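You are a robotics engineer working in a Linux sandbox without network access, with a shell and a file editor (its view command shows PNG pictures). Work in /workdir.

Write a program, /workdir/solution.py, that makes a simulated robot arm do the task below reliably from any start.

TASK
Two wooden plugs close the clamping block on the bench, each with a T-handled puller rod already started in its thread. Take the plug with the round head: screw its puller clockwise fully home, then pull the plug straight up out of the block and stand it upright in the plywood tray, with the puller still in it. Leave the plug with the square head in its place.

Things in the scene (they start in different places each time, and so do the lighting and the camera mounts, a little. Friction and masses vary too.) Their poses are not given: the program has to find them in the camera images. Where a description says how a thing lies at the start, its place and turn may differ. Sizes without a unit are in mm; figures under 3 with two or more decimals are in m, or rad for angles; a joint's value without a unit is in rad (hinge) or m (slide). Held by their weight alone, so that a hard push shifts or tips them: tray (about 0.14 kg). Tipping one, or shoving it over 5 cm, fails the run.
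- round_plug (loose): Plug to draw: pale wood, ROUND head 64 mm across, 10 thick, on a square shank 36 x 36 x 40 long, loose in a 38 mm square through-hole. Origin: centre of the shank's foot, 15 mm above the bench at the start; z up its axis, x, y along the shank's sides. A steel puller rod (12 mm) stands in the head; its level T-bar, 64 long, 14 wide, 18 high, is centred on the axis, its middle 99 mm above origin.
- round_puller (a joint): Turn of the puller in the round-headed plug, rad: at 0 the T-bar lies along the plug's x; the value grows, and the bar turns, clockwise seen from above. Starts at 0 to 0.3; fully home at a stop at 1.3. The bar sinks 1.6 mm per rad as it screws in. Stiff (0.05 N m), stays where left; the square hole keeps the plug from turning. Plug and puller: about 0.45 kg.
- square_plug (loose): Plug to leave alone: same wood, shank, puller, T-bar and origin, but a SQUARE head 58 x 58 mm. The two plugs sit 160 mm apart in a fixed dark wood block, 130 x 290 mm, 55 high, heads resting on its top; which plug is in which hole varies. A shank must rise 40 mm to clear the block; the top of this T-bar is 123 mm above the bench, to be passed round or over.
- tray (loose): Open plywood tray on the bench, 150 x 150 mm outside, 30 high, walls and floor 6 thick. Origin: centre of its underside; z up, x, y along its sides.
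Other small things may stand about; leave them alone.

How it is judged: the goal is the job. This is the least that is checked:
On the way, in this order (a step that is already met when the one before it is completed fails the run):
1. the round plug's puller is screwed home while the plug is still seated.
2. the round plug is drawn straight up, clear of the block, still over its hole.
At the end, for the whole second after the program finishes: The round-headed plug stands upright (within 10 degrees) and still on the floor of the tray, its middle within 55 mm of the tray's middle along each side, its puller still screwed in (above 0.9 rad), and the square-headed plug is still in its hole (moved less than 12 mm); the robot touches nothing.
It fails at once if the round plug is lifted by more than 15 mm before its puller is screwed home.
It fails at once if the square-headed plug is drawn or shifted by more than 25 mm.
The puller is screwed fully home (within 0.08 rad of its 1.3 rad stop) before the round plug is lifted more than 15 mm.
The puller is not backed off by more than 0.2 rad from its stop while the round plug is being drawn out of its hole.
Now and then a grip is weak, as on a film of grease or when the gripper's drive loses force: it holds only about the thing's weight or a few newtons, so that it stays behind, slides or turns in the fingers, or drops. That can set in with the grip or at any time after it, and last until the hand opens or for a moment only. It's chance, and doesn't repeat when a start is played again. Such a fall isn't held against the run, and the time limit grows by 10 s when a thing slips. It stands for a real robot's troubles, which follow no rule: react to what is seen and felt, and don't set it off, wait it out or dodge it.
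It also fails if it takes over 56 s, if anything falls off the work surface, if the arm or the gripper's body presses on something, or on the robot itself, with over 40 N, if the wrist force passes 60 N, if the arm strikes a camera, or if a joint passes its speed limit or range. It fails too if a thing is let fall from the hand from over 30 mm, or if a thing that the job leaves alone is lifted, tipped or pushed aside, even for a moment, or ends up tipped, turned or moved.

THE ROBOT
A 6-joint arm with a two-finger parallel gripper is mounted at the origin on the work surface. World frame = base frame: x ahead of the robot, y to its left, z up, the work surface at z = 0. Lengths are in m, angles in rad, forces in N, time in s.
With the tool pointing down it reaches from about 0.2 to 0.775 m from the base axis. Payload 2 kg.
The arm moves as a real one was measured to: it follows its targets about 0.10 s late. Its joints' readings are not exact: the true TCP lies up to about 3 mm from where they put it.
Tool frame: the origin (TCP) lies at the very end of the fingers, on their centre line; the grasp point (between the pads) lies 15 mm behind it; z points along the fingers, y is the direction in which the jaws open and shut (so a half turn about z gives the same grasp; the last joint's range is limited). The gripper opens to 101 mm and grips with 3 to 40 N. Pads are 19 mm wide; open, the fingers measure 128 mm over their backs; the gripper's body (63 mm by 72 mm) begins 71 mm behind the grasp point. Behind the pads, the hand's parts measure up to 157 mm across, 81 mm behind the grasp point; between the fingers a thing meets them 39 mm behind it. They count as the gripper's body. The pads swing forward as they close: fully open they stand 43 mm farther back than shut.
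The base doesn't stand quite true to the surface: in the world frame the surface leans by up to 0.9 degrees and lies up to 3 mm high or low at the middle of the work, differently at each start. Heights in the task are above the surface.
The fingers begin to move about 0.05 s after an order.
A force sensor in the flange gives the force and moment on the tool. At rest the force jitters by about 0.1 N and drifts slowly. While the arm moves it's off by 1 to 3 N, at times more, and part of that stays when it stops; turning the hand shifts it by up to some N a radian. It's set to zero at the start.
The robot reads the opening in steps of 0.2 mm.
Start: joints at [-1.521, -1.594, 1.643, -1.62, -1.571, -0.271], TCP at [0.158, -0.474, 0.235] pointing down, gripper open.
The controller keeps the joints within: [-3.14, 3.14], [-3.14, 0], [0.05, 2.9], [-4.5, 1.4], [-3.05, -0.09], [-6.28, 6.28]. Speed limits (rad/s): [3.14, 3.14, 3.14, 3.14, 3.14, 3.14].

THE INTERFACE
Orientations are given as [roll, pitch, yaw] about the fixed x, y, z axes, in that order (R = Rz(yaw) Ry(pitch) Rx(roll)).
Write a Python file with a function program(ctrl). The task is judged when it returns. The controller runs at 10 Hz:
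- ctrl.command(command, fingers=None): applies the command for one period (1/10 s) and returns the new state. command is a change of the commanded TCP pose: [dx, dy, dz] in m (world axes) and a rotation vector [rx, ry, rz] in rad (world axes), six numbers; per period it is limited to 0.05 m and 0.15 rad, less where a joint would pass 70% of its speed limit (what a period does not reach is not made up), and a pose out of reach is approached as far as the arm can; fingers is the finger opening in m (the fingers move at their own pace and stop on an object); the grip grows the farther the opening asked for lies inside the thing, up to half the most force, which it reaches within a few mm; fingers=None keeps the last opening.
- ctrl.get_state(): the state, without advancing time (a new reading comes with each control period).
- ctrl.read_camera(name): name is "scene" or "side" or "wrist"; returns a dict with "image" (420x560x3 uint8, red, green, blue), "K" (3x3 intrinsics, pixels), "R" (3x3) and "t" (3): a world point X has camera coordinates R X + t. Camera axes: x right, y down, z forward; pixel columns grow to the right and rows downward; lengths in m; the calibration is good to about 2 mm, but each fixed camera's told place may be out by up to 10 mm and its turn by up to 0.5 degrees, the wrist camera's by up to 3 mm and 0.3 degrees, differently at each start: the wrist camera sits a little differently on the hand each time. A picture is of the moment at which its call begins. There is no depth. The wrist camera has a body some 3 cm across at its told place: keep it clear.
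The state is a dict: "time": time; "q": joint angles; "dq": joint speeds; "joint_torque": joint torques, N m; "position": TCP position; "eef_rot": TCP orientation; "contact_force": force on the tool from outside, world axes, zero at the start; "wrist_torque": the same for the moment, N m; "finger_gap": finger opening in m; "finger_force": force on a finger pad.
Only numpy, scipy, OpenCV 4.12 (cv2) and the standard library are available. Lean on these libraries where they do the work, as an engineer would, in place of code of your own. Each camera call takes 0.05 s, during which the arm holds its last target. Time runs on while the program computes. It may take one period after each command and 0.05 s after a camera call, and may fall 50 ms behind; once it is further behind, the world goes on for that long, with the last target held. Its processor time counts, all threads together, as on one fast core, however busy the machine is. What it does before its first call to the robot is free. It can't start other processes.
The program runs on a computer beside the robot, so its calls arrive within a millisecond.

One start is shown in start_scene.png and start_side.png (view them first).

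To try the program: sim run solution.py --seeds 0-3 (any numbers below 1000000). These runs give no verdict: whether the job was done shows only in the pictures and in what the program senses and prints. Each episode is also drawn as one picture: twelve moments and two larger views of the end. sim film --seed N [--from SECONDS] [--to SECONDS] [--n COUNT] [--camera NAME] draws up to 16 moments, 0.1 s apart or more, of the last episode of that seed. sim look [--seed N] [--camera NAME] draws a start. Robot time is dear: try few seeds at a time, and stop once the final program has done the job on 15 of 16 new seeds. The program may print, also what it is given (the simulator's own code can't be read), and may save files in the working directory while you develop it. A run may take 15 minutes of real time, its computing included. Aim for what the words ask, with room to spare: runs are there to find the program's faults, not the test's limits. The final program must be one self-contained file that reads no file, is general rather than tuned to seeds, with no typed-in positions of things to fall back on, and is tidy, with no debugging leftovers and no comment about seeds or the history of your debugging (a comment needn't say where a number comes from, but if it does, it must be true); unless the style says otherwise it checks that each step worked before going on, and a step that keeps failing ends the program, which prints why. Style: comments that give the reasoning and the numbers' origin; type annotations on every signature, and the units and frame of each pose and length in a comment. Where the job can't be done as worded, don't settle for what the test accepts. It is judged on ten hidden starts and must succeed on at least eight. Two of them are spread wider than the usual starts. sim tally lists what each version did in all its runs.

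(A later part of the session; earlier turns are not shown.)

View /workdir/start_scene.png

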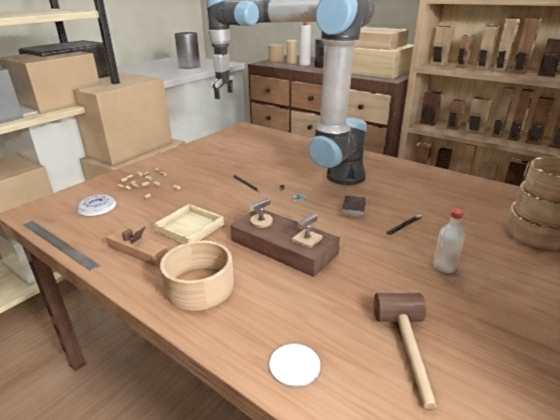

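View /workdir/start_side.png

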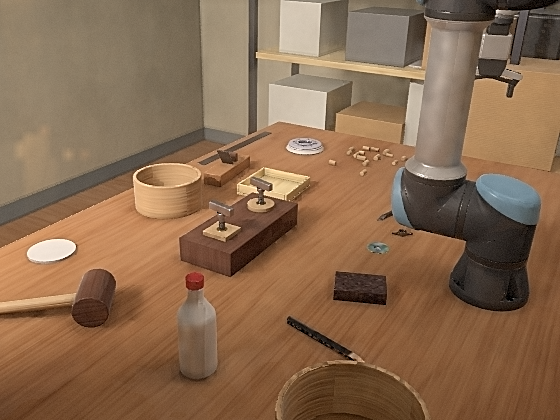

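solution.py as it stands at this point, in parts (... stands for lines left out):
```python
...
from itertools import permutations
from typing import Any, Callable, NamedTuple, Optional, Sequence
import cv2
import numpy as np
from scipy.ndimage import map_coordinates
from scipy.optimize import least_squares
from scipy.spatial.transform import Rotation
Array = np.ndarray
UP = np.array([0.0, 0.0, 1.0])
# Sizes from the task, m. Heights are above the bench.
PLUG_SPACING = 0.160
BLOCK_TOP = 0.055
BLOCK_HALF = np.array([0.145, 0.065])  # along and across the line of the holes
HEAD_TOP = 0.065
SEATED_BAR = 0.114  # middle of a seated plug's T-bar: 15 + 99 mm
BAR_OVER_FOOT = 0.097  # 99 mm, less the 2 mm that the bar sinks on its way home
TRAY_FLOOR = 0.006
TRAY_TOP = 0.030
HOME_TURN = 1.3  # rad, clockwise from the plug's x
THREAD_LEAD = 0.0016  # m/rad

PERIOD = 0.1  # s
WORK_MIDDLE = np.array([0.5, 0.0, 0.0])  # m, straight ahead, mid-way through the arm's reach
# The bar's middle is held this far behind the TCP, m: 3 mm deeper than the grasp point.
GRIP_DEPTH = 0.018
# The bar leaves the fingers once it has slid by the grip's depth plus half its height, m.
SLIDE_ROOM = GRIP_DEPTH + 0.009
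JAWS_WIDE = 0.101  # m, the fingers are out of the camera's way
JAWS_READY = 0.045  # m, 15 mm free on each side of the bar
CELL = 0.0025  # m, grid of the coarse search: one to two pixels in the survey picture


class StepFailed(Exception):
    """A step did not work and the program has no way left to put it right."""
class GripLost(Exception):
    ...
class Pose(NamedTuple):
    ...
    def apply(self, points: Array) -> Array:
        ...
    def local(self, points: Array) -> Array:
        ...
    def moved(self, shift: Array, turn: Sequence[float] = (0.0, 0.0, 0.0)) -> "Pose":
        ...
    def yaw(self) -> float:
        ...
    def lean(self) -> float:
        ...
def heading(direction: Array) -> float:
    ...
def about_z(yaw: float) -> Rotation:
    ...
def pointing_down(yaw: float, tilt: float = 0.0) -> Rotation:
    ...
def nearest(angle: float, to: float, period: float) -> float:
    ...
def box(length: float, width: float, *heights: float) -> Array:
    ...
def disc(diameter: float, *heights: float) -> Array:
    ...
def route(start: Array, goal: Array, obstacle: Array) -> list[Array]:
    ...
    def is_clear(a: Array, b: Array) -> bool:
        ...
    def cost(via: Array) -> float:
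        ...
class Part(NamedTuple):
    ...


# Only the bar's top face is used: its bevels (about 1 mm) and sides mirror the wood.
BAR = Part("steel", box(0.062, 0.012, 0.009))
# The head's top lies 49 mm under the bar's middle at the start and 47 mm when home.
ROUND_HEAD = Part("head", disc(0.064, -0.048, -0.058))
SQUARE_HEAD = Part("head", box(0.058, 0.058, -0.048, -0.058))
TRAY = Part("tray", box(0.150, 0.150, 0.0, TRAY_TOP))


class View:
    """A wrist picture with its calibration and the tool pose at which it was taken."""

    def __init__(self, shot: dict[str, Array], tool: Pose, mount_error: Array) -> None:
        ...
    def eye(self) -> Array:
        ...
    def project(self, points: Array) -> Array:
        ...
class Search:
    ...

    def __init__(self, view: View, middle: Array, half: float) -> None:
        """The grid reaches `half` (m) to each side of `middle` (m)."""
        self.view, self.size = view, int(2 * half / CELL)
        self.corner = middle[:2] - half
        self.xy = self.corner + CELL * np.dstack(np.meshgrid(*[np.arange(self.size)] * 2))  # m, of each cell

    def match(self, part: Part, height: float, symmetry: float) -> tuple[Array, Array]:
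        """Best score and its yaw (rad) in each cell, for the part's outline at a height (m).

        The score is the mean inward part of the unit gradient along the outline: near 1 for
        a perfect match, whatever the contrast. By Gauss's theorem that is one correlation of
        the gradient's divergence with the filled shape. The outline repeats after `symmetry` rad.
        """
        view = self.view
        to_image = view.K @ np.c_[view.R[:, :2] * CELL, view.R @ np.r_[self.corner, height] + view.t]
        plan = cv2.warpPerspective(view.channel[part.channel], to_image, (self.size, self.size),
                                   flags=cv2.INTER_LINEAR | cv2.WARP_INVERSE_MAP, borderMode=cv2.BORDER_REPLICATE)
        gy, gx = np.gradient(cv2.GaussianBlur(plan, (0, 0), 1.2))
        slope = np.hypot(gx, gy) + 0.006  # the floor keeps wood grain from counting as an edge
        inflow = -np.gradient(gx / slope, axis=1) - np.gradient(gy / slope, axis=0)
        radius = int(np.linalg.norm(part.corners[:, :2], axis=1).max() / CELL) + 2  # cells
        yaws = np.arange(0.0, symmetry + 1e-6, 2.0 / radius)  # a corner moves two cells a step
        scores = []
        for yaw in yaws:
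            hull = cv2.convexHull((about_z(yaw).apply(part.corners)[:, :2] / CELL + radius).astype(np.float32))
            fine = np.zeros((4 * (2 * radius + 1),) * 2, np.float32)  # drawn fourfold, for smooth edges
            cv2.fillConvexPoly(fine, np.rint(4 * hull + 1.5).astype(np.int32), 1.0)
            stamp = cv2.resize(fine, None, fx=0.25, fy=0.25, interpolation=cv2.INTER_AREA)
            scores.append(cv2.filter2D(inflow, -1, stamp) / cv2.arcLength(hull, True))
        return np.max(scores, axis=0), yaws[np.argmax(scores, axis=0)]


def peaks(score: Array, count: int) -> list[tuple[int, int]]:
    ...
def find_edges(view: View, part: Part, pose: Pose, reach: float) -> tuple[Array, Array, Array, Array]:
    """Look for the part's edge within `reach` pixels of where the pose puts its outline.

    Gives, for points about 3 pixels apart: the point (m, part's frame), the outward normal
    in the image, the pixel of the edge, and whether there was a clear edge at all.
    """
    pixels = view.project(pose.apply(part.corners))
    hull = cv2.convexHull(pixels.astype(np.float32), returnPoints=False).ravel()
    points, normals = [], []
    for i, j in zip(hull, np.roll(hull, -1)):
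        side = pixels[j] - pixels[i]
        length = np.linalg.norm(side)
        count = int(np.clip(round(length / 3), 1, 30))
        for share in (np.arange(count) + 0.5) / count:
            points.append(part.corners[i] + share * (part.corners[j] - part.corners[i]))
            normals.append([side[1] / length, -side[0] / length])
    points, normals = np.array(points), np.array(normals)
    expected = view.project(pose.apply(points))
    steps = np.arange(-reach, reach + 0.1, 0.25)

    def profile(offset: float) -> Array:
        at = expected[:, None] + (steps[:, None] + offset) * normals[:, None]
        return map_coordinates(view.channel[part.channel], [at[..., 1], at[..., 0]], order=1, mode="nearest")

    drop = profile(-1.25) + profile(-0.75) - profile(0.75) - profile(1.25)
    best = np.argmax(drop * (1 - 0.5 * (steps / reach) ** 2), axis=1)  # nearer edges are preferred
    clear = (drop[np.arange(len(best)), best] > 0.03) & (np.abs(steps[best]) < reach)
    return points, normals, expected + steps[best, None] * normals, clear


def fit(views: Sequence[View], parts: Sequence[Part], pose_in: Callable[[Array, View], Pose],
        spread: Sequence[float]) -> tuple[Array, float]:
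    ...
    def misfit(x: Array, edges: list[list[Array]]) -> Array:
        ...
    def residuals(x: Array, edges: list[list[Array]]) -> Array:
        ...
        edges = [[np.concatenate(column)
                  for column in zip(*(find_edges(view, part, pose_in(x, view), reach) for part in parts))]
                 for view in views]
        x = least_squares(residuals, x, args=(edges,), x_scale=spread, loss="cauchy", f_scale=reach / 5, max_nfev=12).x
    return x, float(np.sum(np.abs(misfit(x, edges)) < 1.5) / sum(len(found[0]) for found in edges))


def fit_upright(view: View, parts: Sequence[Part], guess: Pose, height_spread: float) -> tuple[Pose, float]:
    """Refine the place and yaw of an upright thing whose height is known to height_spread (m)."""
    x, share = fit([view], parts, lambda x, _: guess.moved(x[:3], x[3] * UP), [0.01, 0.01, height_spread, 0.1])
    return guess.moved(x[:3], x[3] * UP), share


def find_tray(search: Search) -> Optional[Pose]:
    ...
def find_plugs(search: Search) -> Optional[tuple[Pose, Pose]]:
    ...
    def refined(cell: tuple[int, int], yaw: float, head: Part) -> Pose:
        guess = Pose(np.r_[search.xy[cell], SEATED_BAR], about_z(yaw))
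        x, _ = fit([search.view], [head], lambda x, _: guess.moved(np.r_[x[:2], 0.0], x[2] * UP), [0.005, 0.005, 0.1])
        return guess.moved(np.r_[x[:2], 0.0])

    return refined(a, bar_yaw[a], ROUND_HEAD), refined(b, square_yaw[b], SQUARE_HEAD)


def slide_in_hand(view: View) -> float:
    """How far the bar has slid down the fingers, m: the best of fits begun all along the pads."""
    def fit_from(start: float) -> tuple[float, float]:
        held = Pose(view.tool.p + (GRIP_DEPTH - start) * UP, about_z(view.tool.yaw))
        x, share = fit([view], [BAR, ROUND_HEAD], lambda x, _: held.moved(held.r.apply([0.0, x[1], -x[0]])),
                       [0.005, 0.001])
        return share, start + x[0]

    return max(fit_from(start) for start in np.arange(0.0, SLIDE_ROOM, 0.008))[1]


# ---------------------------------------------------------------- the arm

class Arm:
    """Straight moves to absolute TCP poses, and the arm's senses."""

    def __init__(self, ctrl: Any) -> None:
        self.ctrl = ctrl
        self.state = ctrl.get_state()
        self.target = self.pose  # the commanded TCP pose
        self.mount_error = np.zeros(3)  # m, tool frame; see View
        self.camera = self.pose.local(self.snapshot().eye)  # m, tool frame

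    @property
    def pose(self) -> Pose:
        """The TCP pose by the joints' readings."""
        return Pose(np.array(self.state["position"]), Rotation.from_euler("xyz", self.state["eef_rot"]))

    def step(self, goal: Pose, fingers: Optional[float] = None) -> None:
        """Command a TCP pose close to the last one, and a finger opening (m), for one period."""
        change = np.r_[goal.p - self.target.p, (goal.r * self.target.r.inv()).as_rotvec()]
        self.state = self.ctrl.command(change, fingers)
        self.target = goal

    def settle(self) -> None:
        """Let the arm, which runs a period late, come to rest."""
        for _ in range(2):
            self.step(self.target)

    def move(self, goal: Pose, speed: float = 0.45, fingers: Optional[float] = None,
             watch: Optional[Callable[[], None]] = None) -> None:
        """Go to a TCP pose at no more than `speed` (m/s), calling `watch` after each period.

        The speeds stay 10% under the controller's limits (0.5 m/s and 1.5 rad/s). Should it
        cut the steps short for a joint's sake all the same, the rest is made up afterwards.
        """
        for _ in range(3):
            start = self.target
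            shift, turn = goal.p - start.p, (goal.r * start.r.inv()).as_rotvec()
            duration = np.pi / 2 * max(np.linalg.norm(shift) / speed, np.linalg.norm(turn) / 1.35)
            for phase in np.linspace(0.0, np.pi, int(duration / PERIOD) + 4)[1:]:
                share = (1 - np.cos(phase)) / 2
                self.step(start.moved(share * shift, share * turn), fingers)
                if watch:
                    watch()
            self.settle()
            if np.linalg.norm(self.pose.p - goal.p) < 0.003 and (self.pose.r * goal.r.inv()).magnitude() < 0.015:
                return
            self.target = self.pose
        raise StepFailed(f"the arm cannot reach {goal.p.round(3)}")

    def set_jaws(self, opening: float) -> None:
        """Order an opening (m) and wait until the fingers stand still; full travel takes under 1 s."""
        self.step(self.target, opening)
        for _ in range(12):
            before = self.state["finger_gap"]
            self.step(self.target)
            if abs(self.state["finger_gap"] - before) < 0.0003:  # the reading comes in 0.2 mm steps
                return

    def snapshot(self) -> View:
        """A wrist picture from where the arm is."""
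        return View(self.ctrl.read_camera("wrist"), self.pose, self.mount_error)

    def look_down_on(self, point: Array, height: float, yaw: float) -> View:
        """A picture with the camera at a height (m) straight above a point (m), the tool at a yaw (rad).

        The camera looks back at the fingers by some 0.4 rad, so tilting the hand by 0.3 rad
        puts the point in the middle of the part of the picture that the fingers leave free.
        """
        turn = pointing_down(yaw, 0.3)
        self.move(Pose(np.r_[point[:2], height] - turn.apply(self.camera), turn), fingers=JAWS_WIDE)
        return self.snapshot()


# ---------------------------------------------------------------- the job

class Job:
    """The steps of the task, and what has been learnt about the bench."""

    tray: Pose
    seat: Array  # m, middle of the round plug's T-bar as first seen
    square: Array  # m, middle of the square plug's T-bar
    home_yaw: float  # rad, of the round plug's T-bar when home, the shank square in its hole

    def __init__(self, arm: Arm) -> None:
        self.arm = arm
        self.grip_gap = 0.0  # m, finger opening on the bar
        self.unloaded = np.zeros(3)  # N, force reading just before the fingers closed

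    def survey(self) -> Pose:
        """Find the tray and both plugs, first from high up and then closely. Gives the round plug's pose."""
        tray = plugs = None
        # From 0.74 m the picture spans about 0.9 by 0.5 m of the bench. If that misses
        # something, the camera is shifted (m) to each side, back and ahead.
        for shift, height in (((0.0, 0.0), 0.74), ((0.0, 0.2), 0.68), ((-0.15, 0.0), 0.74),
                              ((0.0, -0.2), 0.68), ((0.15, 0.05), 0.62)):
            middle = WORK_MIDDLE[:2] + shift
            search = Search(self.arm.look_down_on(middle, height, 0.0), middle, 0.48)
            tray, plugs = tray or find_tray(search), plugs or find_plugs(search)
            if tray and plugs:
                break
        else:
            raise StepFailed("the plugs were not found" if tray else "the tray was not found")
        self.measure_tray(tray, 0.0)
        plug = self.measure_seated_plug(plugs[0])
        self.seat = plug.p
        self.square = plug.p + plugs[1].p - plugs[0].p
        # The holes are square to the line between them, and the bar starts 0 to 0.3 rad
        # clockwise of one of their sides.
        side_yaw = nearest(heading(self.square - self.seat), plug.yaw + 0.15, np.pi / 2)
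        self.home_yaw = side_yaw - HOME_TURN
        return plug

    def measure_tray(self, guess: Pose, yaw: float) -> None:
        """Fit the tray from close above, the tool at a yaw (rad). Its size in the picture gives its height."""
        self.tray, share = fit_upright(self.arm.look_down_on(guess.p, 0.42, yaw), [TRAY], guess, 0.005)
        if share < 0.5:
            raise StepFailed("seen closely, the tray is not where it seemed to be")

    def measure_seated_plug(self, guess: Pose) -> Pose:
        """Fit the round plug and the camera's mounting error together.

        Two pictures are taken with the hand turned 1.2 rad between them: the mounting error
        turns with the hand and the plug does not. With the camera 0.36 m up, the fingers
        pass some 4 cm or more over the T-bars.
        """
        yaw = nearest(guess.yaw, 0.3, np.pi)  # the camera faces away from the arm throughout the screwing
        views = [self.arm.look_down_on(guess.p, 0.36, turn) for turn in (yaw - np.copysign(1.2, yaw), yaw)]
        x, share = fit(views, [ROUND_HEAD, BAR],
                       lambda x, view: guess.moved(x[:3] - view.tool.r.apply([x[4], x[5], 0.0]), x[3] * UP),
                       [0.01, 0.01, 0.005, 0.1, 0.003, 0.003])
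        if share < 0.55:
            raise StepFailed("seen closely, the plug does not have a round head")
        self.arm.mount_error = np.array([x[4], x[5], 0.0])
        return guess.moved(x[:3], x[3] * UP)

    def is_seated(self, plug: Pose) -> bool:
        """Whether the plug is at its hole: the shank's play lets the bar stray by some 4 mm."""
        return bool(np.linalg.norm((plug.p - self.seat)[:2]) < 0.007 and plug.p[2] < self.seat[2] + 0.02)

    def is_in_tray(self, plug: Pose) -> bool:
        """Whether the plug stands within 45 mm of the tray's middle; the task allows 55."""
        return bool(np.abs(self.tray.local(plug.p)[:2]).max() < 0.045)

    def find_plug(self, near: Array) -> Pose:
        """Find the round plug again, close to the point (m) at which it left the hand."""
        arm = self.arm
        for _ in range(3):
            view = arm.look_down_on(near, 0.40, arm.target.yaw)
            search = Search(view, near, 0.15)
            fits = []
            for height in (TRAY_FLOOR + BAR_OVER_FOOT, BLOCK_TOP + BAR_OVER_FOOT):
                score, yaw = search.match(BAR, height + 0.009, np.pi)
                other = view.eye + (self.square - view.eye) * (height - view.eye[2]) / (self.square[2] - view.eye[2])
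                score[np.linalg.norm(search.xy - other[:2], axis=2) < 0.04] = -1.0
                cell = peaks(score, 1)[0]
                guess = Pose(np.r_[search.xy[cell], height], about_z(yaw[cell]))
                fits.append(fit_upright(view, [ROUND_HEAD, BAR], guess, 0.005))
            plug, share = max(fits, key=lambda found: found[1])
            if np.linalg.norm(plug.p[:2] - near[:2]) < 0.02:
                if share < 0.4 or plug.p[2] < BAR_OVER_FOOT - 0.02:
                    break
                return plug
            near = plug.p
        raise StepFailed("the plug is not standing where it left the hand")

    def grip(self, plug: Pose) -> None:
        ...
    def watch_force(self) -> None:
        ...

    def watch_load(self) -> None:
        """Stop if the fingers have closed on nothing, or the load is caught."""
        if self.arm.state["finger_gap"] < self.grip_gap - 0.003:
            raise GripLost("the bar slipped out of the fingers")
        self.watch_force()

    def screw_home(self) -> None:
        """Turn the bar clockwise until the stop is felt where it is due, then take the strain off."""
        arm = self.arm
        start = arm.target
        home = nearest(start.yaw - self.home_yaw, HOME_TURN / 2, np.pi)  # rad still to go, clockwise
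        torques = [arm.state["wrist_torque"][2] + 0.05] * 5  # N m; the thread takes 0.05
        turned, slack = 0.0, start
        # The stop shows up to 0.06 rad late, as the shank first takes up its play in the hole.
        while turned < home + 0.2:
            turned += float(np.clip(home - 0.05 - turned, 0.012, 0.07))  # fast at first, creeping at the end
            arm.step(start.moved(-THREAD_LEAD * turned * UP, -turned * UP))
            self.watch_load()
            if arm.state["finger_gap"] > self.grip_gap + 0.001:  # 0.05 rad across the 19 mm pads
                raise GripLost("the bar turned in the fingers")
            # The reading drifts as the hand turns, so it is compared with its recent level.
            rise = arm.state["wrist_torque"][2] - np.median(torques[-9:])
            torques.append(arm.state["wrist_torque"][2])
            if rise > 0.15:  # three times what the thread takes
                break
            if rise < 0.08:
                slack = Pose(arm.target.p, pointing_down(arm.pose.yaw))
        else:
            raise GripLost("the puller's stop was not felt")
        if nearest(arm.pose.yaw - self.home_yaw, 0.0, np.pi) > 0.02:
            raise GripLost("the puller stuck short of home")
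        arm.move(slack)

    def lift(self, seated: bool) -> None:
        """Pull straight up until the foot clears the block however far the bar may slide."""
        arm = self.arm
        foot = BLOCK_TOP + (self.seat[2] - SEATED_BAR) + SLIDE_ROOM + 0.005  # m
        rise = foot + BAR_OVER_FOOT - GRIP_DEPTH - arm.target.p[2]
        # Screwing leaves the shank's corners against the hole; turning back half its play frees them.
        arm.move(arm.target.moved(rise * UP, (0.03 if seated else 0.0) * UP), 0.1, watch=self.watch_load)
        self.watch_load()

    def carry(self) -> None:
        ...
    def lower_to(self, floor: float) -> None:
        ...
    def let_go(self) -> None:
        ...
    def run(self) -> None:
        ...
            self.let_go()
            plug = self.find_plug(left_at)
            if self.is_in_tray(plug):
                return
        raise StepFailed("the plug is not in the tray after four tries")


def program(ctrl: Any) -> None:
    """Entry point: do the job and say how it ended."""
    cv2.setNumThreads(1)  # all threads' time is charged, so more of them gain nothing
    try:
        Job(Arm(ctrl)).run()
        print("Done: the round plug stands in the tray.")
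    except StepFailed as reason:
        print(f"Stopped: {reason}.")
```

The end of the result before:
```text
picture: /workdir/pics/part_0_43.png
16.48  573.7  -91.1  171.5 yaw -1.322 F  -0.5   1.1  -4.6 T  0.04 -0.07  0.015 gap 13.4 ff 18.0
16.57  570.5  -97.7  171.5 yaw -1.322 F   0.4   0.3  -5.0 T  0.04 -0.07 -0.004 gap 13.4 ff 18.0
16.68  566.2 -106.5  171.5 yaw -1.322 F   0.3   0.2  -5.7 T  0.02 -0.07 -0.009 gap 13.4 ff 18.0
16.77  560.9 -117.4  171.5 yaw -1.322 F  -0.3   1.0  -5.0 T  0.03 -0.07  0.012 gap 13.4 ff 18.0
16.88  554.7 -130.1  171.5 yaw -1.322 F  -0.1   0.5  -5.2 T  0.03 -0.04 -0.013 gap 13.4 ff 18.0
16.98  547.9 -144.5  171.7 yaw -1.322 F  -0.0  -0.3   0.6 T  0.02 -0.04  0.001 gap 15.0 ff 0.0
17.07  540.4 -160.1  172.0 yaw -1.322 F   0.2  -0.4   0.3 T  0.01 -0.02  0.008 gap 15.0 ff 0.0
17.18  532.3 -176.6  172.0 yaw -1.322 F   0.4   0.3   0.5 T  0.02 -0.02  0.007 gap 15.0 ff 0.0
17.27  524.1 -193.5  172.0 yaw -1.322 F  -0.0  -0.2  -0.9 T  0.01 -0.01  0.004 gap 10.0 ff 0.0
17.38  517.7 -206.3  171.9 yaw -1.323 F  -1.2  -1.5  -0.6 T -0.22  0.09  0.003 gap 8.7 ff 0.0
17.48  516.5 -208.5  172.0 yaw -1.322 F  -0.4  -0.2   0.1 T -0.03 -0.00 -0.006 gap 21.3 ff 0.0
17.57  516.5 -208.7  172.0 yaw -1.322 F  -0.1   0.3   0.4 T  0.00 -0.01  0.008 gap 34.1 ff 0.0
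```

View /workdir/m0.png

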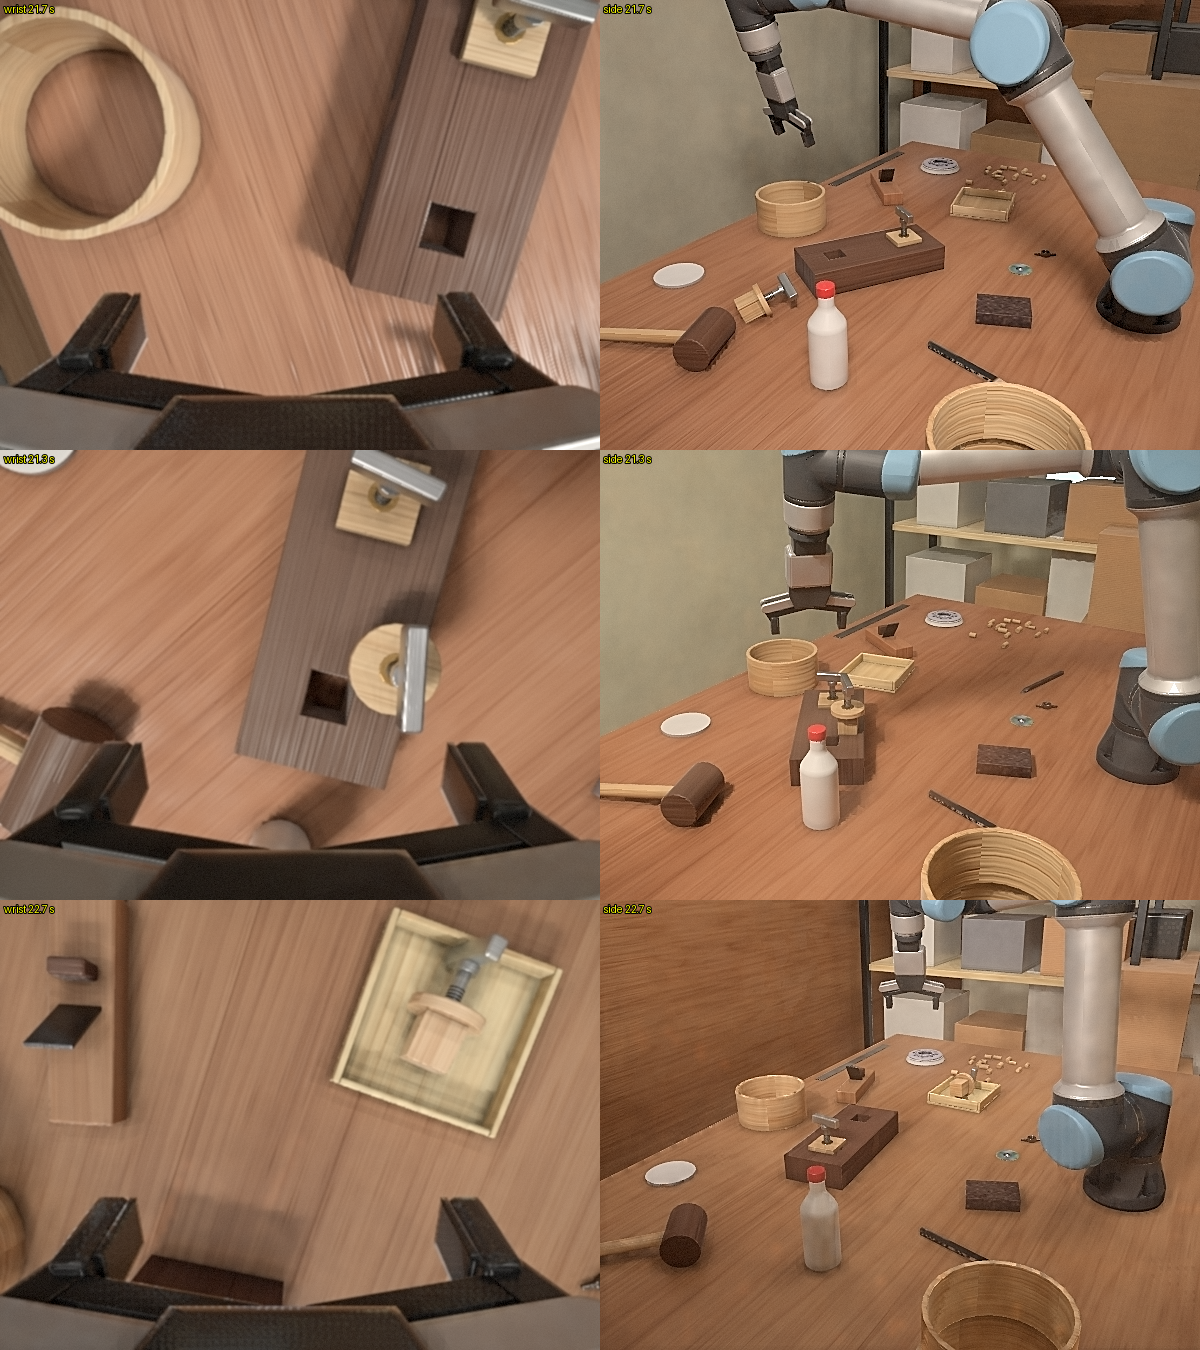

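```bash
cd /workdir; cat > ed1.py <<'E'
s=open('solution.py').read()
def rep(a,b):
    global s
    assert s.count(a)==1,(s.count(a),a); s=s.replace(a,b)
def between(a,b,new):
    global s
    i=s.index(a); j=s.index(b,i); s=s[:i]+new+s[j:]
rep('''TRAY = Part("tray"''','''# The whole round plug as it shows when lying on its side, its puller home.
PULLER = [Part("steel", box(0.062, 0.012, 0.008, -0.008)), Part("steel", disc(0.012, -0.008, -0.046))]
WOOD = [ROUND_HEAD, Part("head", about_z(HOME_TURN).apply(box(0.036, 0.036, -0.058, -BAR_OVER_FOOT)))]
TRAY = Part("tray"''')
rep('''TRAY_FLOOR = 0.006''','''HEAD_MIDDLE = np.array([0.0, 0.0, -0.052])  # plug frame, puller home
HEAD_RADIUS = 0.032
TRAY_FLOOR = 0.006''')
between('    def match(self','def peaks','''    def scores(self, parts: Sequence[Part], height: float, yaws: Array) -> Array:
        """Score, by yaw (rad), row and column, of the joint outline of parts of one colour at a height (m).

        The score is the mean inward part of the unit gradient along the outline: near 1 for
        a perfect match, whatever the contrast. By Gauss's theorem that is one correlation of
        the gradient's divergence with the filled shape.
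        """
        view = self.view
        to_image = view.K @ np.c_[view.R[:, :2] * CELL, view.R @ np.r_[self.corner, height] + view.t]
        plan = cv2.warpPerspective(view.channel[parts[0].channel], to_image, (self.size, self.size),
                                   flags=cv2.INTER_LINEAR | cv2.WARP_INVERSE_MAP, borderMode=cv2.BORDER_REPLICATE)
        gy, gx = np.gradient(cv2.GaussianBlur(plan, (0, 0), 1.2))
        slope = np.hypot(gx, gy) + 0.006  # the floor keeps wood grain from counting as an edge
        inflow = -np.gradient(gx / slope, axis=1) - np.gradient(gy / slope, axis=0)
        radius = int(max(np.linalg.norm(part.corners[:, :2], axis=1).max() for part in parts) / CELL) + 2  # cells
        scores = []
        for yaw in yaws:
            fine = np.zeros((4 * (2 * radius + 1),) * 2, np.uint8)  # drawn fourfold, for smooth edges
            for part in parts:
                corners = 4 * (about_z(yaw).apply(part.corners)[:, :2] / CELL + radius) + 1.5
                cv2.fillConvexPoly(fine, cv2.convexHull(np.rint(corners).astype(np.int32)), 1)
            outlines, _ = cv2.findContours(fine, cv2.RETR_EXTERNAL, cv2.CHAIN_APPROX_SIMPLE)
            length = sum(cv2.arcLength(cv2.approxPolyDP(line, 1.5, True), True) for line in outlines) / 4
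            stamp = cv2.resize(fine.astype(np.float32), None, fx=0.25, fy=0.25, interpolation=cv2.INTER_AREA)
            scores.append(cv2.filter2D(inflow, -1, stamp) / length)
        return np.array(scores)

    def match(self, part: Part, height: float, symmetry: float) -> tuple[Array, Array]:
        """Best score and its yaw (rad) in each cell, for an outline at a height (m) that repeats after `symmetry` rad."""
        step = 2 * CELL / np.linalg.norm(part.corners[:, :2], axis=1).max()  # rad, a corner moves two cells
        yaws = np.arange(0.0, symmetry + 1e-6, step)
        scores = self.scores([part], height, yaws)
        return scores.max(axis=0), yaws[scores.argmax(axis=0)]

    def covers(self, point: Array, height: float, radius: float) -> Array:
        """Mask of the cells which, at a height, lie within a radius of the line of sight to a point (all m)."""
        eye = self.view.eye
        crossing = eye + (point - eye) * (height - eye[2]) / (point[2] - eye[2])
        return np.linalg.norm(self.xy - crossing[:2], axis=2) < radius


''')
rep("count = int(np.clip(round(length / 3), 1, 30))\n        for share in (np.arange(count) + 0.5) / count:",
    "count = min(round(length / 3), 30)\n        for share in ((k + 0.5) / count for k in range(count)):")
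rep('def slide_in_hand','''def find_lying(search: Search, square: Array) -> tuple[float, Pose]:
    """Score and rough pose of the round plug lying on its side, away from the square plug's T-bar (m)."""
    def on_side(roll: float) -> Rotation:
        return Rotation.from_euler("zy", [roll, np.pi / 2])

    def laid(parts: Sequence[Part], roll: float) -> list[Part]:
        return [Part(part.channel, on_side(roll).apply(part.corners - HEAD_MIDDLE)) for part in parts]

    yaws = np.linspace(0.0, 2 * np.pi, 40, endpoint=False)
    rolls = (0.0, 0.6, np.pi / 2)  # rad: the bar on end, slanting and level
    steel = np.array([search.scores(laid(PULLER, roll), HEAD_RADIUS, yaws) for roll in rolls])
    score = (steel.max(axis=0) + search.scores(laid(WOOD, 0.0), HEAD_RADIUS, yaws)) / 2
    score[:, search.covers(square - 0.03 * UP, HEAD_RADIUS, 0.055)] = -1.0
    k, row, column = np.unravel_index(score.argmax(), score.shape)
    turn = about_z(yaws[k]) * on_side(rolls[steel[:, k, row, column].argmax()])
    return float(score.max()), Pose(np.r_[search.xy[row, column], HEAD_RADIUS] - turn.apply(HEAD_MIDDLE), turn)


def fit_lying(views: Sequence[View], guess: Pose) -> tuple[Pose, float]:
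    """Refine all six freedoms of the lying plug. The rough pose says little of the roll, so several are tried."""
    def fit_from(roll: float) -> tuple[Pose, float]:
        start = Pose(guess.p, guess.r * about_z(roll))
        x, share = fit(views, PULLER + WOOD, lambda x, _: start.moved(x[:3], x[3:]), [0.01] * 3 + [0.2] * 3)
        return start.moved(x[:3], x[3:]), share

    return max((fit_from(roll) for roll in np.linspace(0.0, np.pi, 5, endpoint=False)), key=lambda found: found[1])


def slide_in_hand''')
between('            duration = np.pi / 2','                self.step(start.moved(share','''            cruise = max(np.linalg.norm(shift) / speed, np.linalg.norm(turn) / 1.35)  # s at full speed
            # A moving average turns the constant speed into one with ramps of 0.4 s.
            pace = np.convolve(np.ones(int(cruise / PERIOD) + 1), np.ones(4))
            for share in np.cumsum(pace) / pace.sum():
''')
open('solution.py','w').write(s)
E
python3 ed1.py; cat > t3.py <<'E'
from solution import *
import pickle,time,sys
cv2.setNumThreads(1)
np.set_printoptions(precision=4,suppress=True)
O=[]
for f in sys.argv[1:]:
    log,shots=pickle.load(open(f,'rb')); J=shots[0]['job']
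    V=[View(s,Pose(s['state']['position'],Rotation.from_euler('xyz',s['state']['eef_rot'])),J['mount']) for s in shots[-2:]]
    t=time.process_time()
    sc,g=find_lying(Search(V[0],J['near'],.25),J['square']); print(sc,g.apply(HEAD_MIDDLE),time.process_time()-t)
    p,q=fit_lying(V,g); print(q,p.apply(HEAD_MIDDLE),p.lean,time.process_time()-t)
    r=[]
    for v,s in zip(V,shots[-2:]):
        im=s['image'][...,::-1].copy()
        for P,c in((g,(255,0,0)),(p,(0,255,0))):
          for part in PULLER+WOOD: cv2.polylines(im,[cv2.convexHull(np.rint(v.project(P.apply(part.corners))).astype(np.int32))],True,c)
        r.append(im)
    O.append(np.vstack(r))
cv2.imwrite('m.png',np.hstack(O))
E
python3 t3.py d/r_23875.pkl d/r_23892.pkl d/r_23882.pkl
python3 -c "
import pickle,glob
for f in glob.glob('d/r_*'):
  l,s=pickle.load(open(f,'rb')); h=[x['finger_force'] for x in l if .012<x['finger_gap']<.0145]; print(f,len(h),min(h),max(h))"
```

View /workdir/m.png

```text
0.4911353588104248 [ 0.8111 -0.0205  0.032 ] 0.3780640799999999
0.21621621621621623 [ 0.808  -0.0242  0.0362] 1.3939395607496605 0.64321764
0.6487725973129272 [ 0.5266 -0.231   0.032 ] 0.31799062
0.6359102244389028 [ 0.5272 -0.2312  0.0383] 1.514512909847051 0.55714552
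0.5297642946243286 [ 0.5207 -0.3276  0.032 ] 0.34450987
0.25555555555555554 [ 0.5218 -0.328   0.0288] 1.522467697420093 0.5739013800000001
d/r_23892.pkl 58 17.98579752445221 22.12623417377472
d/r_23883.pkl 105 18.061670064926147 20.38149118423462
d/r_23898.pkl 106 18.76992702484131 21.094930171966553
d/r_23875.pkl 56 19.37341332435608 20.814932584762573
d/r_23882.pkl 86 18.280111849308014 20.85789442062378
d/r_23290.pkl 134 17.176705598831177 19.599404633045197
d/r_23893.pkl 120 18.234697580337524 20.632410943508148
d/r_23877.pkl 114 17.67577439546585 20.74810266494751
```

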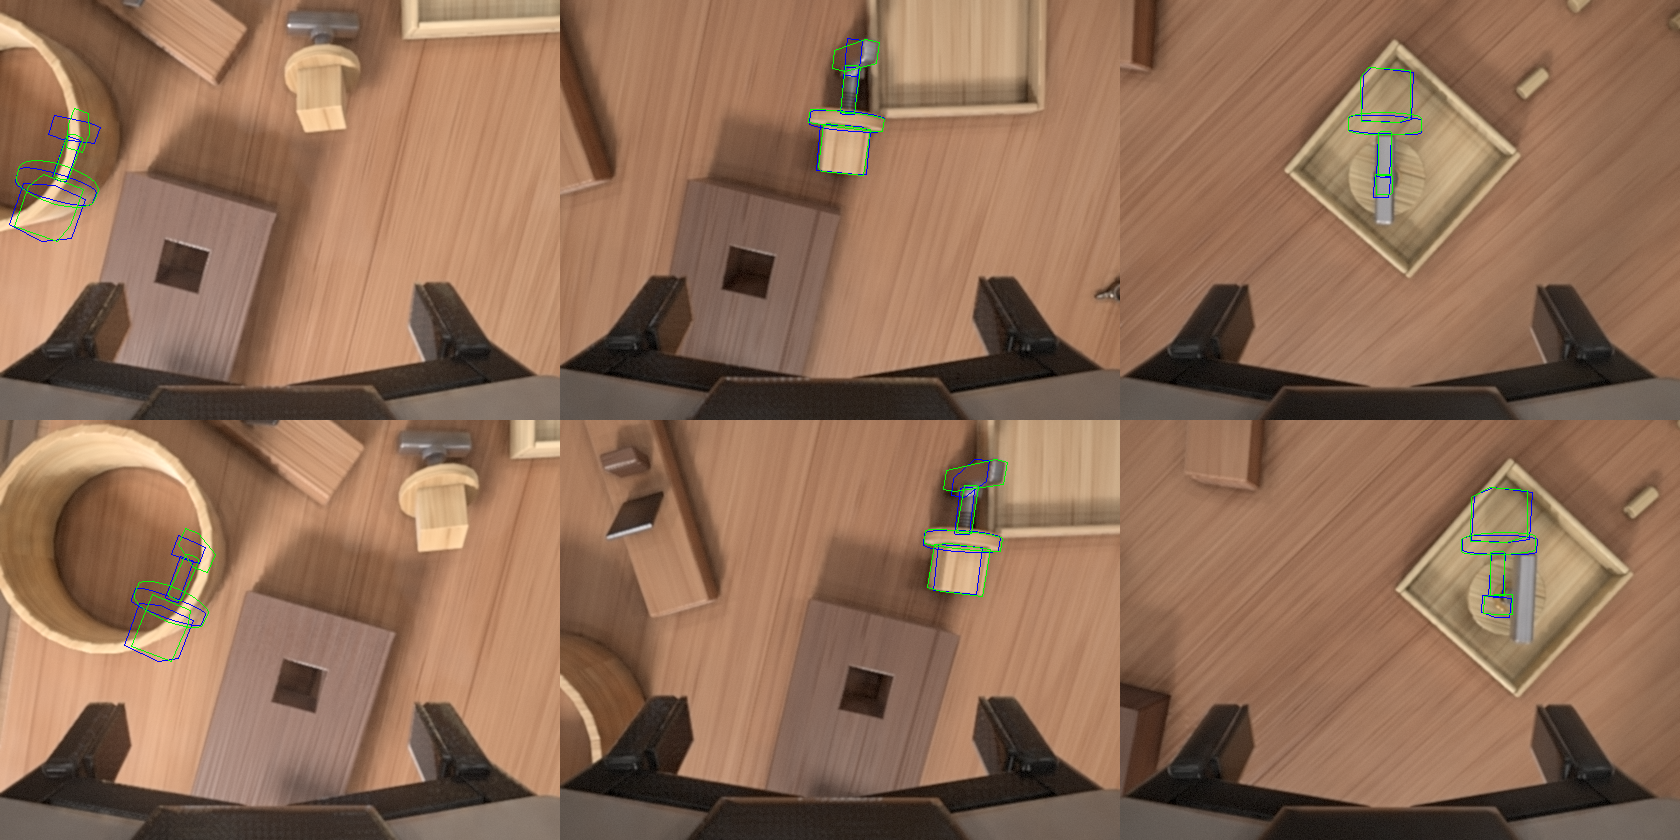

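```bash
cd /workdir; cat > edlib.py <<'E'
s=open('solution.py').read()
def rep(a,b):
    global s
    assert s.count(a)==1,(s.count(a),a); s=s.replace(a,b)
def between(a,b,new):
    global s
    i=s.index(a); j=s.index(b,i); s=s[:i]+new+s[j:]
def save(): open('solution.py','w').write(s)
E
cat > ed2.py <<'E'
from edlib import *
between('def find_lying','def slide_in_hand','''def find_moved_steel(before: View, after: View) -> Optional[Array]:
    """Rough place (m) of the bluest spot that is new in the second of two pictures from one pose."""
    old, new = (cv2.GaussianBlur(view.channel["steel"], (0, 0), 2.5) for view in (before, after))
    changed = (new - old > 0.08).astype(np.uint8)  # steel stands out by some 0.2 even on pale wood
    if not changed.any():
        return None
    ray = after.R.T @ np.linalg.solve(after.K, [*cv2.minMaxLoc(new, changed)[3], 1.0])
    return after.eye + ray * (HEAD_RADIUS - after.eye[2]) / ray[2]


def find_lying(views: Sequence[View], near: Array, floor: float) -> Optional[Pose]:
    """Pose of the round plug lying near a point (m), on a floor at the given height (m).

    Each way of lying is searched for in the first view, which is from straight above,
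    and then fitted in all six freedoms to all views.
    """
    search = Search(views[0], near, 0.13)
    yaws = np.linspace(0.0, 2 * np.pi, 36, endpoint=False)
    height = floor + HEAD_RADIUS

    def fit_from(roll: float, lean: float) -> tuple[Pose, float]:
        laid = Rotation.from_euler("zy", [roll, lean])
        score = sum(search.scores([Part(part.channel, laid.apply(part.corners - HEAD_MIDDLE)) for part in parts],
                                  height, yaws) for parts in (PULLER, WOOD))
        score[:, ~search.covers(near, height, 0.075)] = -1.0  # no steel is farther than this from the head
        k, row, column = np.unravel_index(score.argmax(), score.shape)
        turn = about_z(yaws[k]) * laid
        guess = Pose(np.r_[search.xy[row, column], height] - turn.apply(HEAD_MIDDLE), turn)
        x, share = fit(views, PULLER + WOOD, lambda x, _: guess.moved(x[:3], x[3:]), [0.01] * 3 + [0.2] * 3)
        return guess.moved(x[:3], x[3:]), share

    # Roll about the rod and lean of the rod, rad. The plug rests on its head's rim, with the bar
    # flat on the floor, slanting either way, on end, level on a ledge, or raised and the foot down.
    ways = ((1.57, 2.05), (0.8, 1.7), (-0.8, 1.7), (0.0, 1.57), (1.57, 1.6), (1.3, 1.25))
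    plug, share = max((fit_from(*way) for way in ways), key=lambda found: found[1])
    return plug if share > 0.33 else None


''')
rep('''        """Best score and its yaw (rad) in each cell, for an outline at a height (m) that repeats after `symmetry` rad."""''',
'''        """Best score and its yaw in each cell, for an outline at a height (m) that repeats every `symmetry` rad."""''')
rep('''    tray: Pose
    seat''','''    tray: Pose
    overview: View  # the first picture from high up
    seat''')
rep('''finger opening on the bar''','''finger opening on the plug
        self.slide_zero = 0.0  # m, what slide_in_hand gives before the lift''')
rep('''        for shift, height in (((0.0, 0.0), 0.74), ((0.0, 0.2), 0.68), ((-0.15, 0.0), 0.74),
                              ((0.0, -0.2), 0.68), ((0.15, 0.05), 0.62)):
            middle = WORK_MIDDLE[:2] + shift
            search = Search(self.arm.look_down_on(middle, height, 0.0), middle, 0.48)
''','''        for shift, height in (((0.0, 0.0), 0.74), ((0.0, 0.2), 0.68), ((-0.15, 0.0), 0.74),
                              ((0.0, -0.2), 0.68), ((0.15, 0.05), 0.62)):
            middle = WORK_MIDDLE[:2] + shift
            views.append(self.arm.look_down_on(middle, height, 0.0))
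            search = Search(views[-1], middle, 0.48)
''')
rep("        tray = plugs = None\n","        tray, plugs, views = None, None, []\n")
rep("        self.measure_tray(tray, 0.0)\n","        self.overview = views[0]\n        self.measure_tray(tray.p)\n")
between('    def measure_tray','    def measure_seated','''    def measure_tray(self, near: Array) -> None:
        """Fit the tray from close above a point (m). Its size in the picture gives its height."""
        view = self.arm.look_down_on(near, 0.42, self.arm.target.yaw)
        guess = find_tray(Search(view, near, 0.16))
        if guess is None:
            raise StepFailed("seen closely, the tray is not where it seemed to be")
        self.tray, _ = fit_upright(view, [TRAY], guess)
''')
rep('''guess: Pose, height_spread: float) -> tuple[Pose, float]:
    """Refine the place and yaw of an upright thing whose height is known to height_spread (m)."""''','''guess: Pose) -> tuple[Pose, float]:
    """Refine the place and yaw of an upright thing. Gives its pose and the share of the outline that fits."""''')
rep("0.01, height_spread, 0.1","0.01, 0.005, 0.1")
between('    def find_plug(self','    def screw_home','''    def floor_under(self, point: Array) -> float:
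        """Height (m) of the block, the tray's floor or the bench, whichever lies under a point (m)."""
        block = Pose((self.seat + self.square) / 2, about_z(heading(self.square - self.seat)))
        bench_at_block = self.seat[2] - SEATED_BAR
        if np.all(np.abs(block.local(point)[:2]) < BLOCK_HALF):
            return bench_at_block + BLOCK_TOP
        if np.all(np.abs(self.tray.local(point)[:2]) < 0.075):
            return self.tray.p[2] + TRAY_FLOOR
        return (bench_at_block + self.tray.p[2]) / 2

    def standing_in(self, view: View) -> Optional[Pose]:
        """The round plug's pose, if the view shows a level T-bar as high up as that of a standing plug."""
        search = Search(view, view.eye, 0.12)
        found = []
        for height in (TRAY_FLOOR + BAR_OVER_FOOT, BLOCK_TOP + BAR_OVER_FOOT):
            score, yaw = search.match(BAR, height + 0.009, np.pi)
            score[search.covers(self.square, height, 0.04)] = -1.0
            cell = peaks(score, 1)[0]
            # The head cannot be told from the tray's floor, so the bar's length gives the height.
            plug, share = fit_upright(view, [BAR], Pose(np.r_[search.xy[cell], height], about_z(yaw[cell])))
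            if score[cell] < 0.6 or share < 0.5:
                continue
            excess = plug.p[2] - self.floor_under(plug.p) - BAR_OVER_FOOT  # m
            if np.linalg.norm((plug.p - self.seat)[:2]) < 0.015:  # in its hole, at any depth
                plug, share = fit_upright(view, [ROUND_HEAD, BAR], plug)
                if share > 0.55:
                    found.append((share, plug))
            elif abs(excess) < 0.015:
                found.append((share, plug.moved(-excess * UP)))
        return max(found, key=lambda entry: entry[0])[1] if found else None

    def find_standing(self, near: Array) -> Optional[Pose]:
        """Look for the plug standing near a point (m), and again from right above it if it is off to a side."""
        plug = self.standing_in(self.arm.look_down_on(near, 0.41, self.arm.target.yaw))
        if plug and np.linalg.norm((plug.p - near)[:2]) > 0.02:
            return self.standing_in(self.arm.look_down_on(plug.p, 0.41, self.arm.target.yaw))
        return plug

    def find_plug(self, near: Array) -> Pose:
        """Find the round plug again: where it left the hand (m), or else wherever it has tumbled to."""
        arm = self.arm
        if plug := self.find_standing(near):
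            return plug
        arm.move(self.overview.tool)
        near = find_moved_steel(self.overview, arm.snapshot())
        if near is None:
            raise StepFailed("the plug is nowhere in sight")
        if plug := self.find_standing(near):
            return plug
        beside = near * (1 - 0.08 / np.linalg.norm(near))  # 80 mm nearer the base, for depth
        plug = find_lying([arm.snapshot(), arm.look_down_on(beside, 0.38, 0.0)], near, self.floor_under(near))
        if plug is None:
            raise StepFailed("the plug has fallen and how it lies cannot be made out")
        return plug

    def meets_resistance(self) -> bool:
        """Whether the hand feels 20 N: well over the plug's weight and the sensor's errors, well under the limits."""
        return bool(np.linalg.norm(self.arm.state["contact_force"] - self.unloaded) > 20.0)

    def watch_approach(self) -> None:
        """Give up the grip if the open hand runs into something."""
        if self.meets_resistance():
            raise GripLost("the hand met resistance on its way to the plug")

    def watch_load(self) -> None:
        """Stop if the fingers have closed on nothing; stop for good, holding on, if the load is caught."""
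        if self.arm.state["finger_gap"] < self.grip_gap - 0.003:
            raise GripLost("the plug slipped out of the fingers")
        if self.meets_resistance():
            raise StepFailed("the plug is caught on something")

    def close_on(self, grasp: Pose, opening: float, width: float) -> None:
        """Come in along the fingers to a TCP pose with the jaws at an opening (m), and grip a width (m)."""
        arm = self.arm
        arm.move(Pose(grasp.apply(-STAND_OFF * UP), grasp.r), fingers=opening)
        self.unloaded = np.array(arm.state["contact_force"])
        arm.move(grasp, 0.07, watch=self.watch_approach)
        arm.set_jaws(0.0)
        self.grip_gap = arm.state["finger_gap"]
        if abs(self.grip_gap - width) > 0.004:
            raise GripLost(f"the fingers closed to {1000 * self.grip_gap:.0f} mm, not {1000 * width:.0f} mm")

''')
rep('''            self.watch_load()
            if arm.state["finger_gap"] > self.grip_gap + 0.001:''','''            if self.meets_resistance():
                raise GripLost("the hand is not turning about the rod's axis")
            if arm.state["finger_gap"] > self.grip_gap + 0.001:''')
rep('JAWS_WIDE = ','STAND_OFF = SLIDE_ROOM + 0.015  # m, back along the fingers from a grip to where they are clear\nJAWS_WIDE = ')
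between('    def lift(self','def program','''    def slide(self) -> float:
        """How far the bar has slid down the fingers since the lift began, m."""
        return max(0.0, slide_in_hand(self.arm.snapshot()) - self.slide_zero)

    def lift(self) -> None:
        """Pull straight up until the foot clears the block however far the bar may slide."""
        arm = self.arm
        start = arm.target
        self.slide_zero = slide_in_hand(arm.snapshot())
        # Screwing leaves the shank's corners against the hole; turning back by 0.03 rad frees them.
        # Half-way out the shank is still guided, so a plug that does not follow can be put back.
        arm.move(start.moved(0.02 * UP, 0.03 * UP), 0.07, watch=self.watch_load)
        slide = self.slide()
        if slide > 0.005:
            self.touch_down(start.p[2], slide)
            raise GripLost(f"the bar slid {1000 * slide:.0f} mm in the fingers")
        foot = self.floor_under(self.seat) + SLIDE_ROOM + 0.005  # m
        arm.move(Pose(np.r_[start.p[:2], foot + BAR_OVER_FOOT - GRIP_DEPTH], arm.target.r), 0.12, watch=self.watch_load)

    def touch_down(self, height: float, early: float) -> None:
        """Lower the plug until its weight is taken, which is due at a TCP height or up to `early` above it (m)."""
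        arm = self.arm
        hanging = arm.state["contact_force"][2]  # N
        while arm.target.p[2] > height - 0.012:
            # Slow to 1 mm a period with 7 mm to spare: the contact pushes back with about 12 N a mm.
            stride = np.clip(0.5 * (arm.target.p[2] - height - early - 0.007), 0.001, 0.007)
            arm.step(arm.target.moved(-stride * UP))
            if arm.state["contact_force"][2] - hanging > 3.5:  # the plug weighs about 4.4 N
                arm.step(Pose(np.r_[arm.target.p[:2], arm.pose.p[2]], arm.target.r))
                arm.settle()
                if arm.state["contact_force"][2] - hanging > 3.0:  # at rest, so not an error of motion
                    return
            self.watch_load()
        raise StepFailed("no floor was felt under the plug")

    def move_by_bar(self, plug: Pose) -> None:
        """Grip the standing plug across its T-bar, screw that home if seated, and stand the plug in the tray."""
        arm = self.arm
        self.close_on(Pose(plug.p - GRIP_DEPTH * UP, pointing_down(nearest(plug.yaw, arm.target.yaw, np.pi))),
                      JAWS_READY, 0.014)
        if self.is_seated(plug):
            self.screw_home()
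        if arm.state["finger_force"] < 10.0:  # N, half of what was ordered
            raise GripLost("the grip is weak")
        self.lift()
        for point in route(arm.target.p[:2], self.tray.p[:2], self.square[:2]):
            arm.move(Pose(np.r_[point, arm.target.p[2]], arm.target.r), 0.2, watch=self.watch_load)
        down = Pose(self.tray.p + (TRAY_FLOOR + BAR_OVER_FOOT - GRIP_DEPTH) * UP, arm.target.r)
        arm.move(down.moved((SLIDE_ROOM + 0.003) * UP), 0.15, watch=self.watch_load)
        self.touch_down(down.p[2], self.slide())

    def move_by_head(self, plug: Pose) -> None:
        """Grip the fallen plug across its round head, swing it upright and stand it in the tray.

        The swing, up to 2.1 rad, is shared between a hand tilted one way to pick up and the
        other way to put down. At 0.75 rad the camera still passes over the block, and at
        1.2 rad the gripper's body over the tray's wall. The plug can be left leaning by the
        remaining 0.15 rad: it rocks back on to its 36 mm foot.
        """
        arm = self.arm
        reach = 0.022  # m from head to TCP: at 64 mm the fingers end about 13 mm short of the TCP
        clear = 0.24  # m, TCP height at which the swinging plug passes over everything
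        pick_tilt = max(-0.75, 1.1 - plug.lean)
        turn = pointing_down(heading(plug.r.apply(UP)), pick_tilt)
        grasp = Pose(plug.apply(HEAD_MIDDLE) + turn.apply(reach * UP), turn)
        arm.move(Pose(np.r_[grasp.apply(-STAND_OFF * UP)[:2], clear], turn))
        self.close_on(grasp, JAWS_WIDE, 2 * HEAD_RADIUS)
        arm.move(Pose(np.r_[grasp.p[:2], clear], turn), 0.2, watch=self.watch_load)
        # Pointing 0.7 rad left of straight outwards keeps the wrist away from the base and
        # the hand away from the forearm.
        turn = pointing_down(heading(self.tray.p) + 0.7, min(1.2, pick_tilt + plug.lean))
        down = Pose(self.tray.p + (TRAY_FLOOR + BAR_OVER_FOOT) * UP + HEAD_MIDDLE + turn.apply(reach * UP), turn)
        arm.move(Pose(np.r_[down.p[:2], clear], pointing_down(down.yaw)), 0.25, watch=self.watch_load)
        arm.move(Pose(arm.target.p, turn), watch=self.watch_load)
        arm.move(down.moved(0.015 * UP), 0.2, watch=self.watch_load)
        self.touch_down(down.p[2], 0.005)

    def let_go(self, opening: float) -> None:
        """Open the jaws (m), back off along the fingers and rise above anything the plug can stand on."""
        arm = self.arm
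        arm.set_jaws(opening)
        back = Pose(arm.target.apply(-STAND_OFF * UP), arm.target.r)
        if back.lean < np.pi - 0.05:  # a tilted hand must first come out from under the T-bar
            arm.move(back, 0.2)
        arm.move(Pose(np.r_[back.p[:2], max(back.p[2], 0.18)], back.r), 0.25)

    def run(self) -> None:
        """Do the job, taking the plug up again from wherever a failed grip leaves it."""
        plug = self.survey()
        for _ in range(4):
            standing, slipped = plug.lean < 0.1, False
            try:
                if standing:
                    self.move_by_bar(plug)
                else:
                    self.move_by_head(plug)
            except GripLost as trouble:
                print(f"At {self.arm.state['time']:.1f} s {trouble}.")
                slipped = True
            left_at = self.arm.pose.p
            self.let_go(JAWS_READY if standing else JAWS_WIDE)
            plug = self.find_plug(left_at)
            if slipped and np.linalg.norm((plug.p - self.tray.p)[:2]) < 0.2:  # it may have knocked the tray
                self.measure_tray(self.tray.p)
            if self.is_in_tray(plug):
                return
        raise StepFailed("the plug is not standing in the tray after four tries")


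''')
rep("return bool(np.abs(self.tray.local(plug.p)[:2]).max() < 0.045)","return bool(plug.lean < 0.1 and np.abs(self.tray.local(plug.p)[:2]).max() < 0.045)")
save()
E
python3 ed2.py; cat > t4.py <<'E'
import solution
from solution import *
import pickle,time,glob
np.set_printoptions(precision=4,suppress=True)
for n in (23877,23898,23883,23893,23290):
    log,shots=pickle.load(open(f'd/r_{n}.pkl','rb')); s=shots[-1]
    v=View(s,Pose(s['state']['position'],Rotation.from_euler('xyz',s['state']['eef_rot'])),np.zeros(3))
    S=Search(v,v.eye,.12)
    zt=min(x['position'][2] for x in log[-60:])+.018
    for h in (.103,.152):
        sc,y=S.match(BAR,h+.009,np.pi); c=peaks(sc,1)[0]
        p,q=fit_upright(v,[BAR],Pose(np.r_[S.xy[c],h],about_z(y[c]))); print(n,h,sc[c],q,p.p,p.p[2]-zt)
E
python3 t4.py
```

```text
23877 0.103 0.8517805 0.9444444444444444 [ 0.5323 -0.3058  0.0989] -0.007084061560592353
23877 0.152 0.7599449 0.9444444444444444 [ 0.5323 -0.3058  0.0985] -0.007484474644457784
23898 0.103 0.85460734 0.9444444444444444 [ 0.5777 -0.3606  0.1085] -0.005378333116812586
23898 0.152 0.77118313 0.9305555555555556 [ 0.5778 -0.3606  0.109 ] -0.0048431347420324206
23883 0.103 0.8493749 0.9861111111111112 [ 0.562  -0.23    0.0974] -0.008497266685309396
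23883 0.152 0.76392955 0.5945945945945946 [ 0.5616 -0.2266  0.1313] 0.02536990412817261
23893 0.103 0.8581317 0.9444444444444444 [ 0.633  -0.2116  0.1004] -0.008239525550117768
23893 0.152 0.76484776 0.8767123287671232 [ 0.6323 -0.2094  0.1232] 0.014537680932434335
23290 0.103 0.85951686 0.9333333333333333 [ 0.5295 -0.141   0.0977] -0.007316356781850719
23290 0.152 0.73559386 0.8026315789473685 [ 0.5297 -0.1415  0.1009] -0.004148195728364834
```

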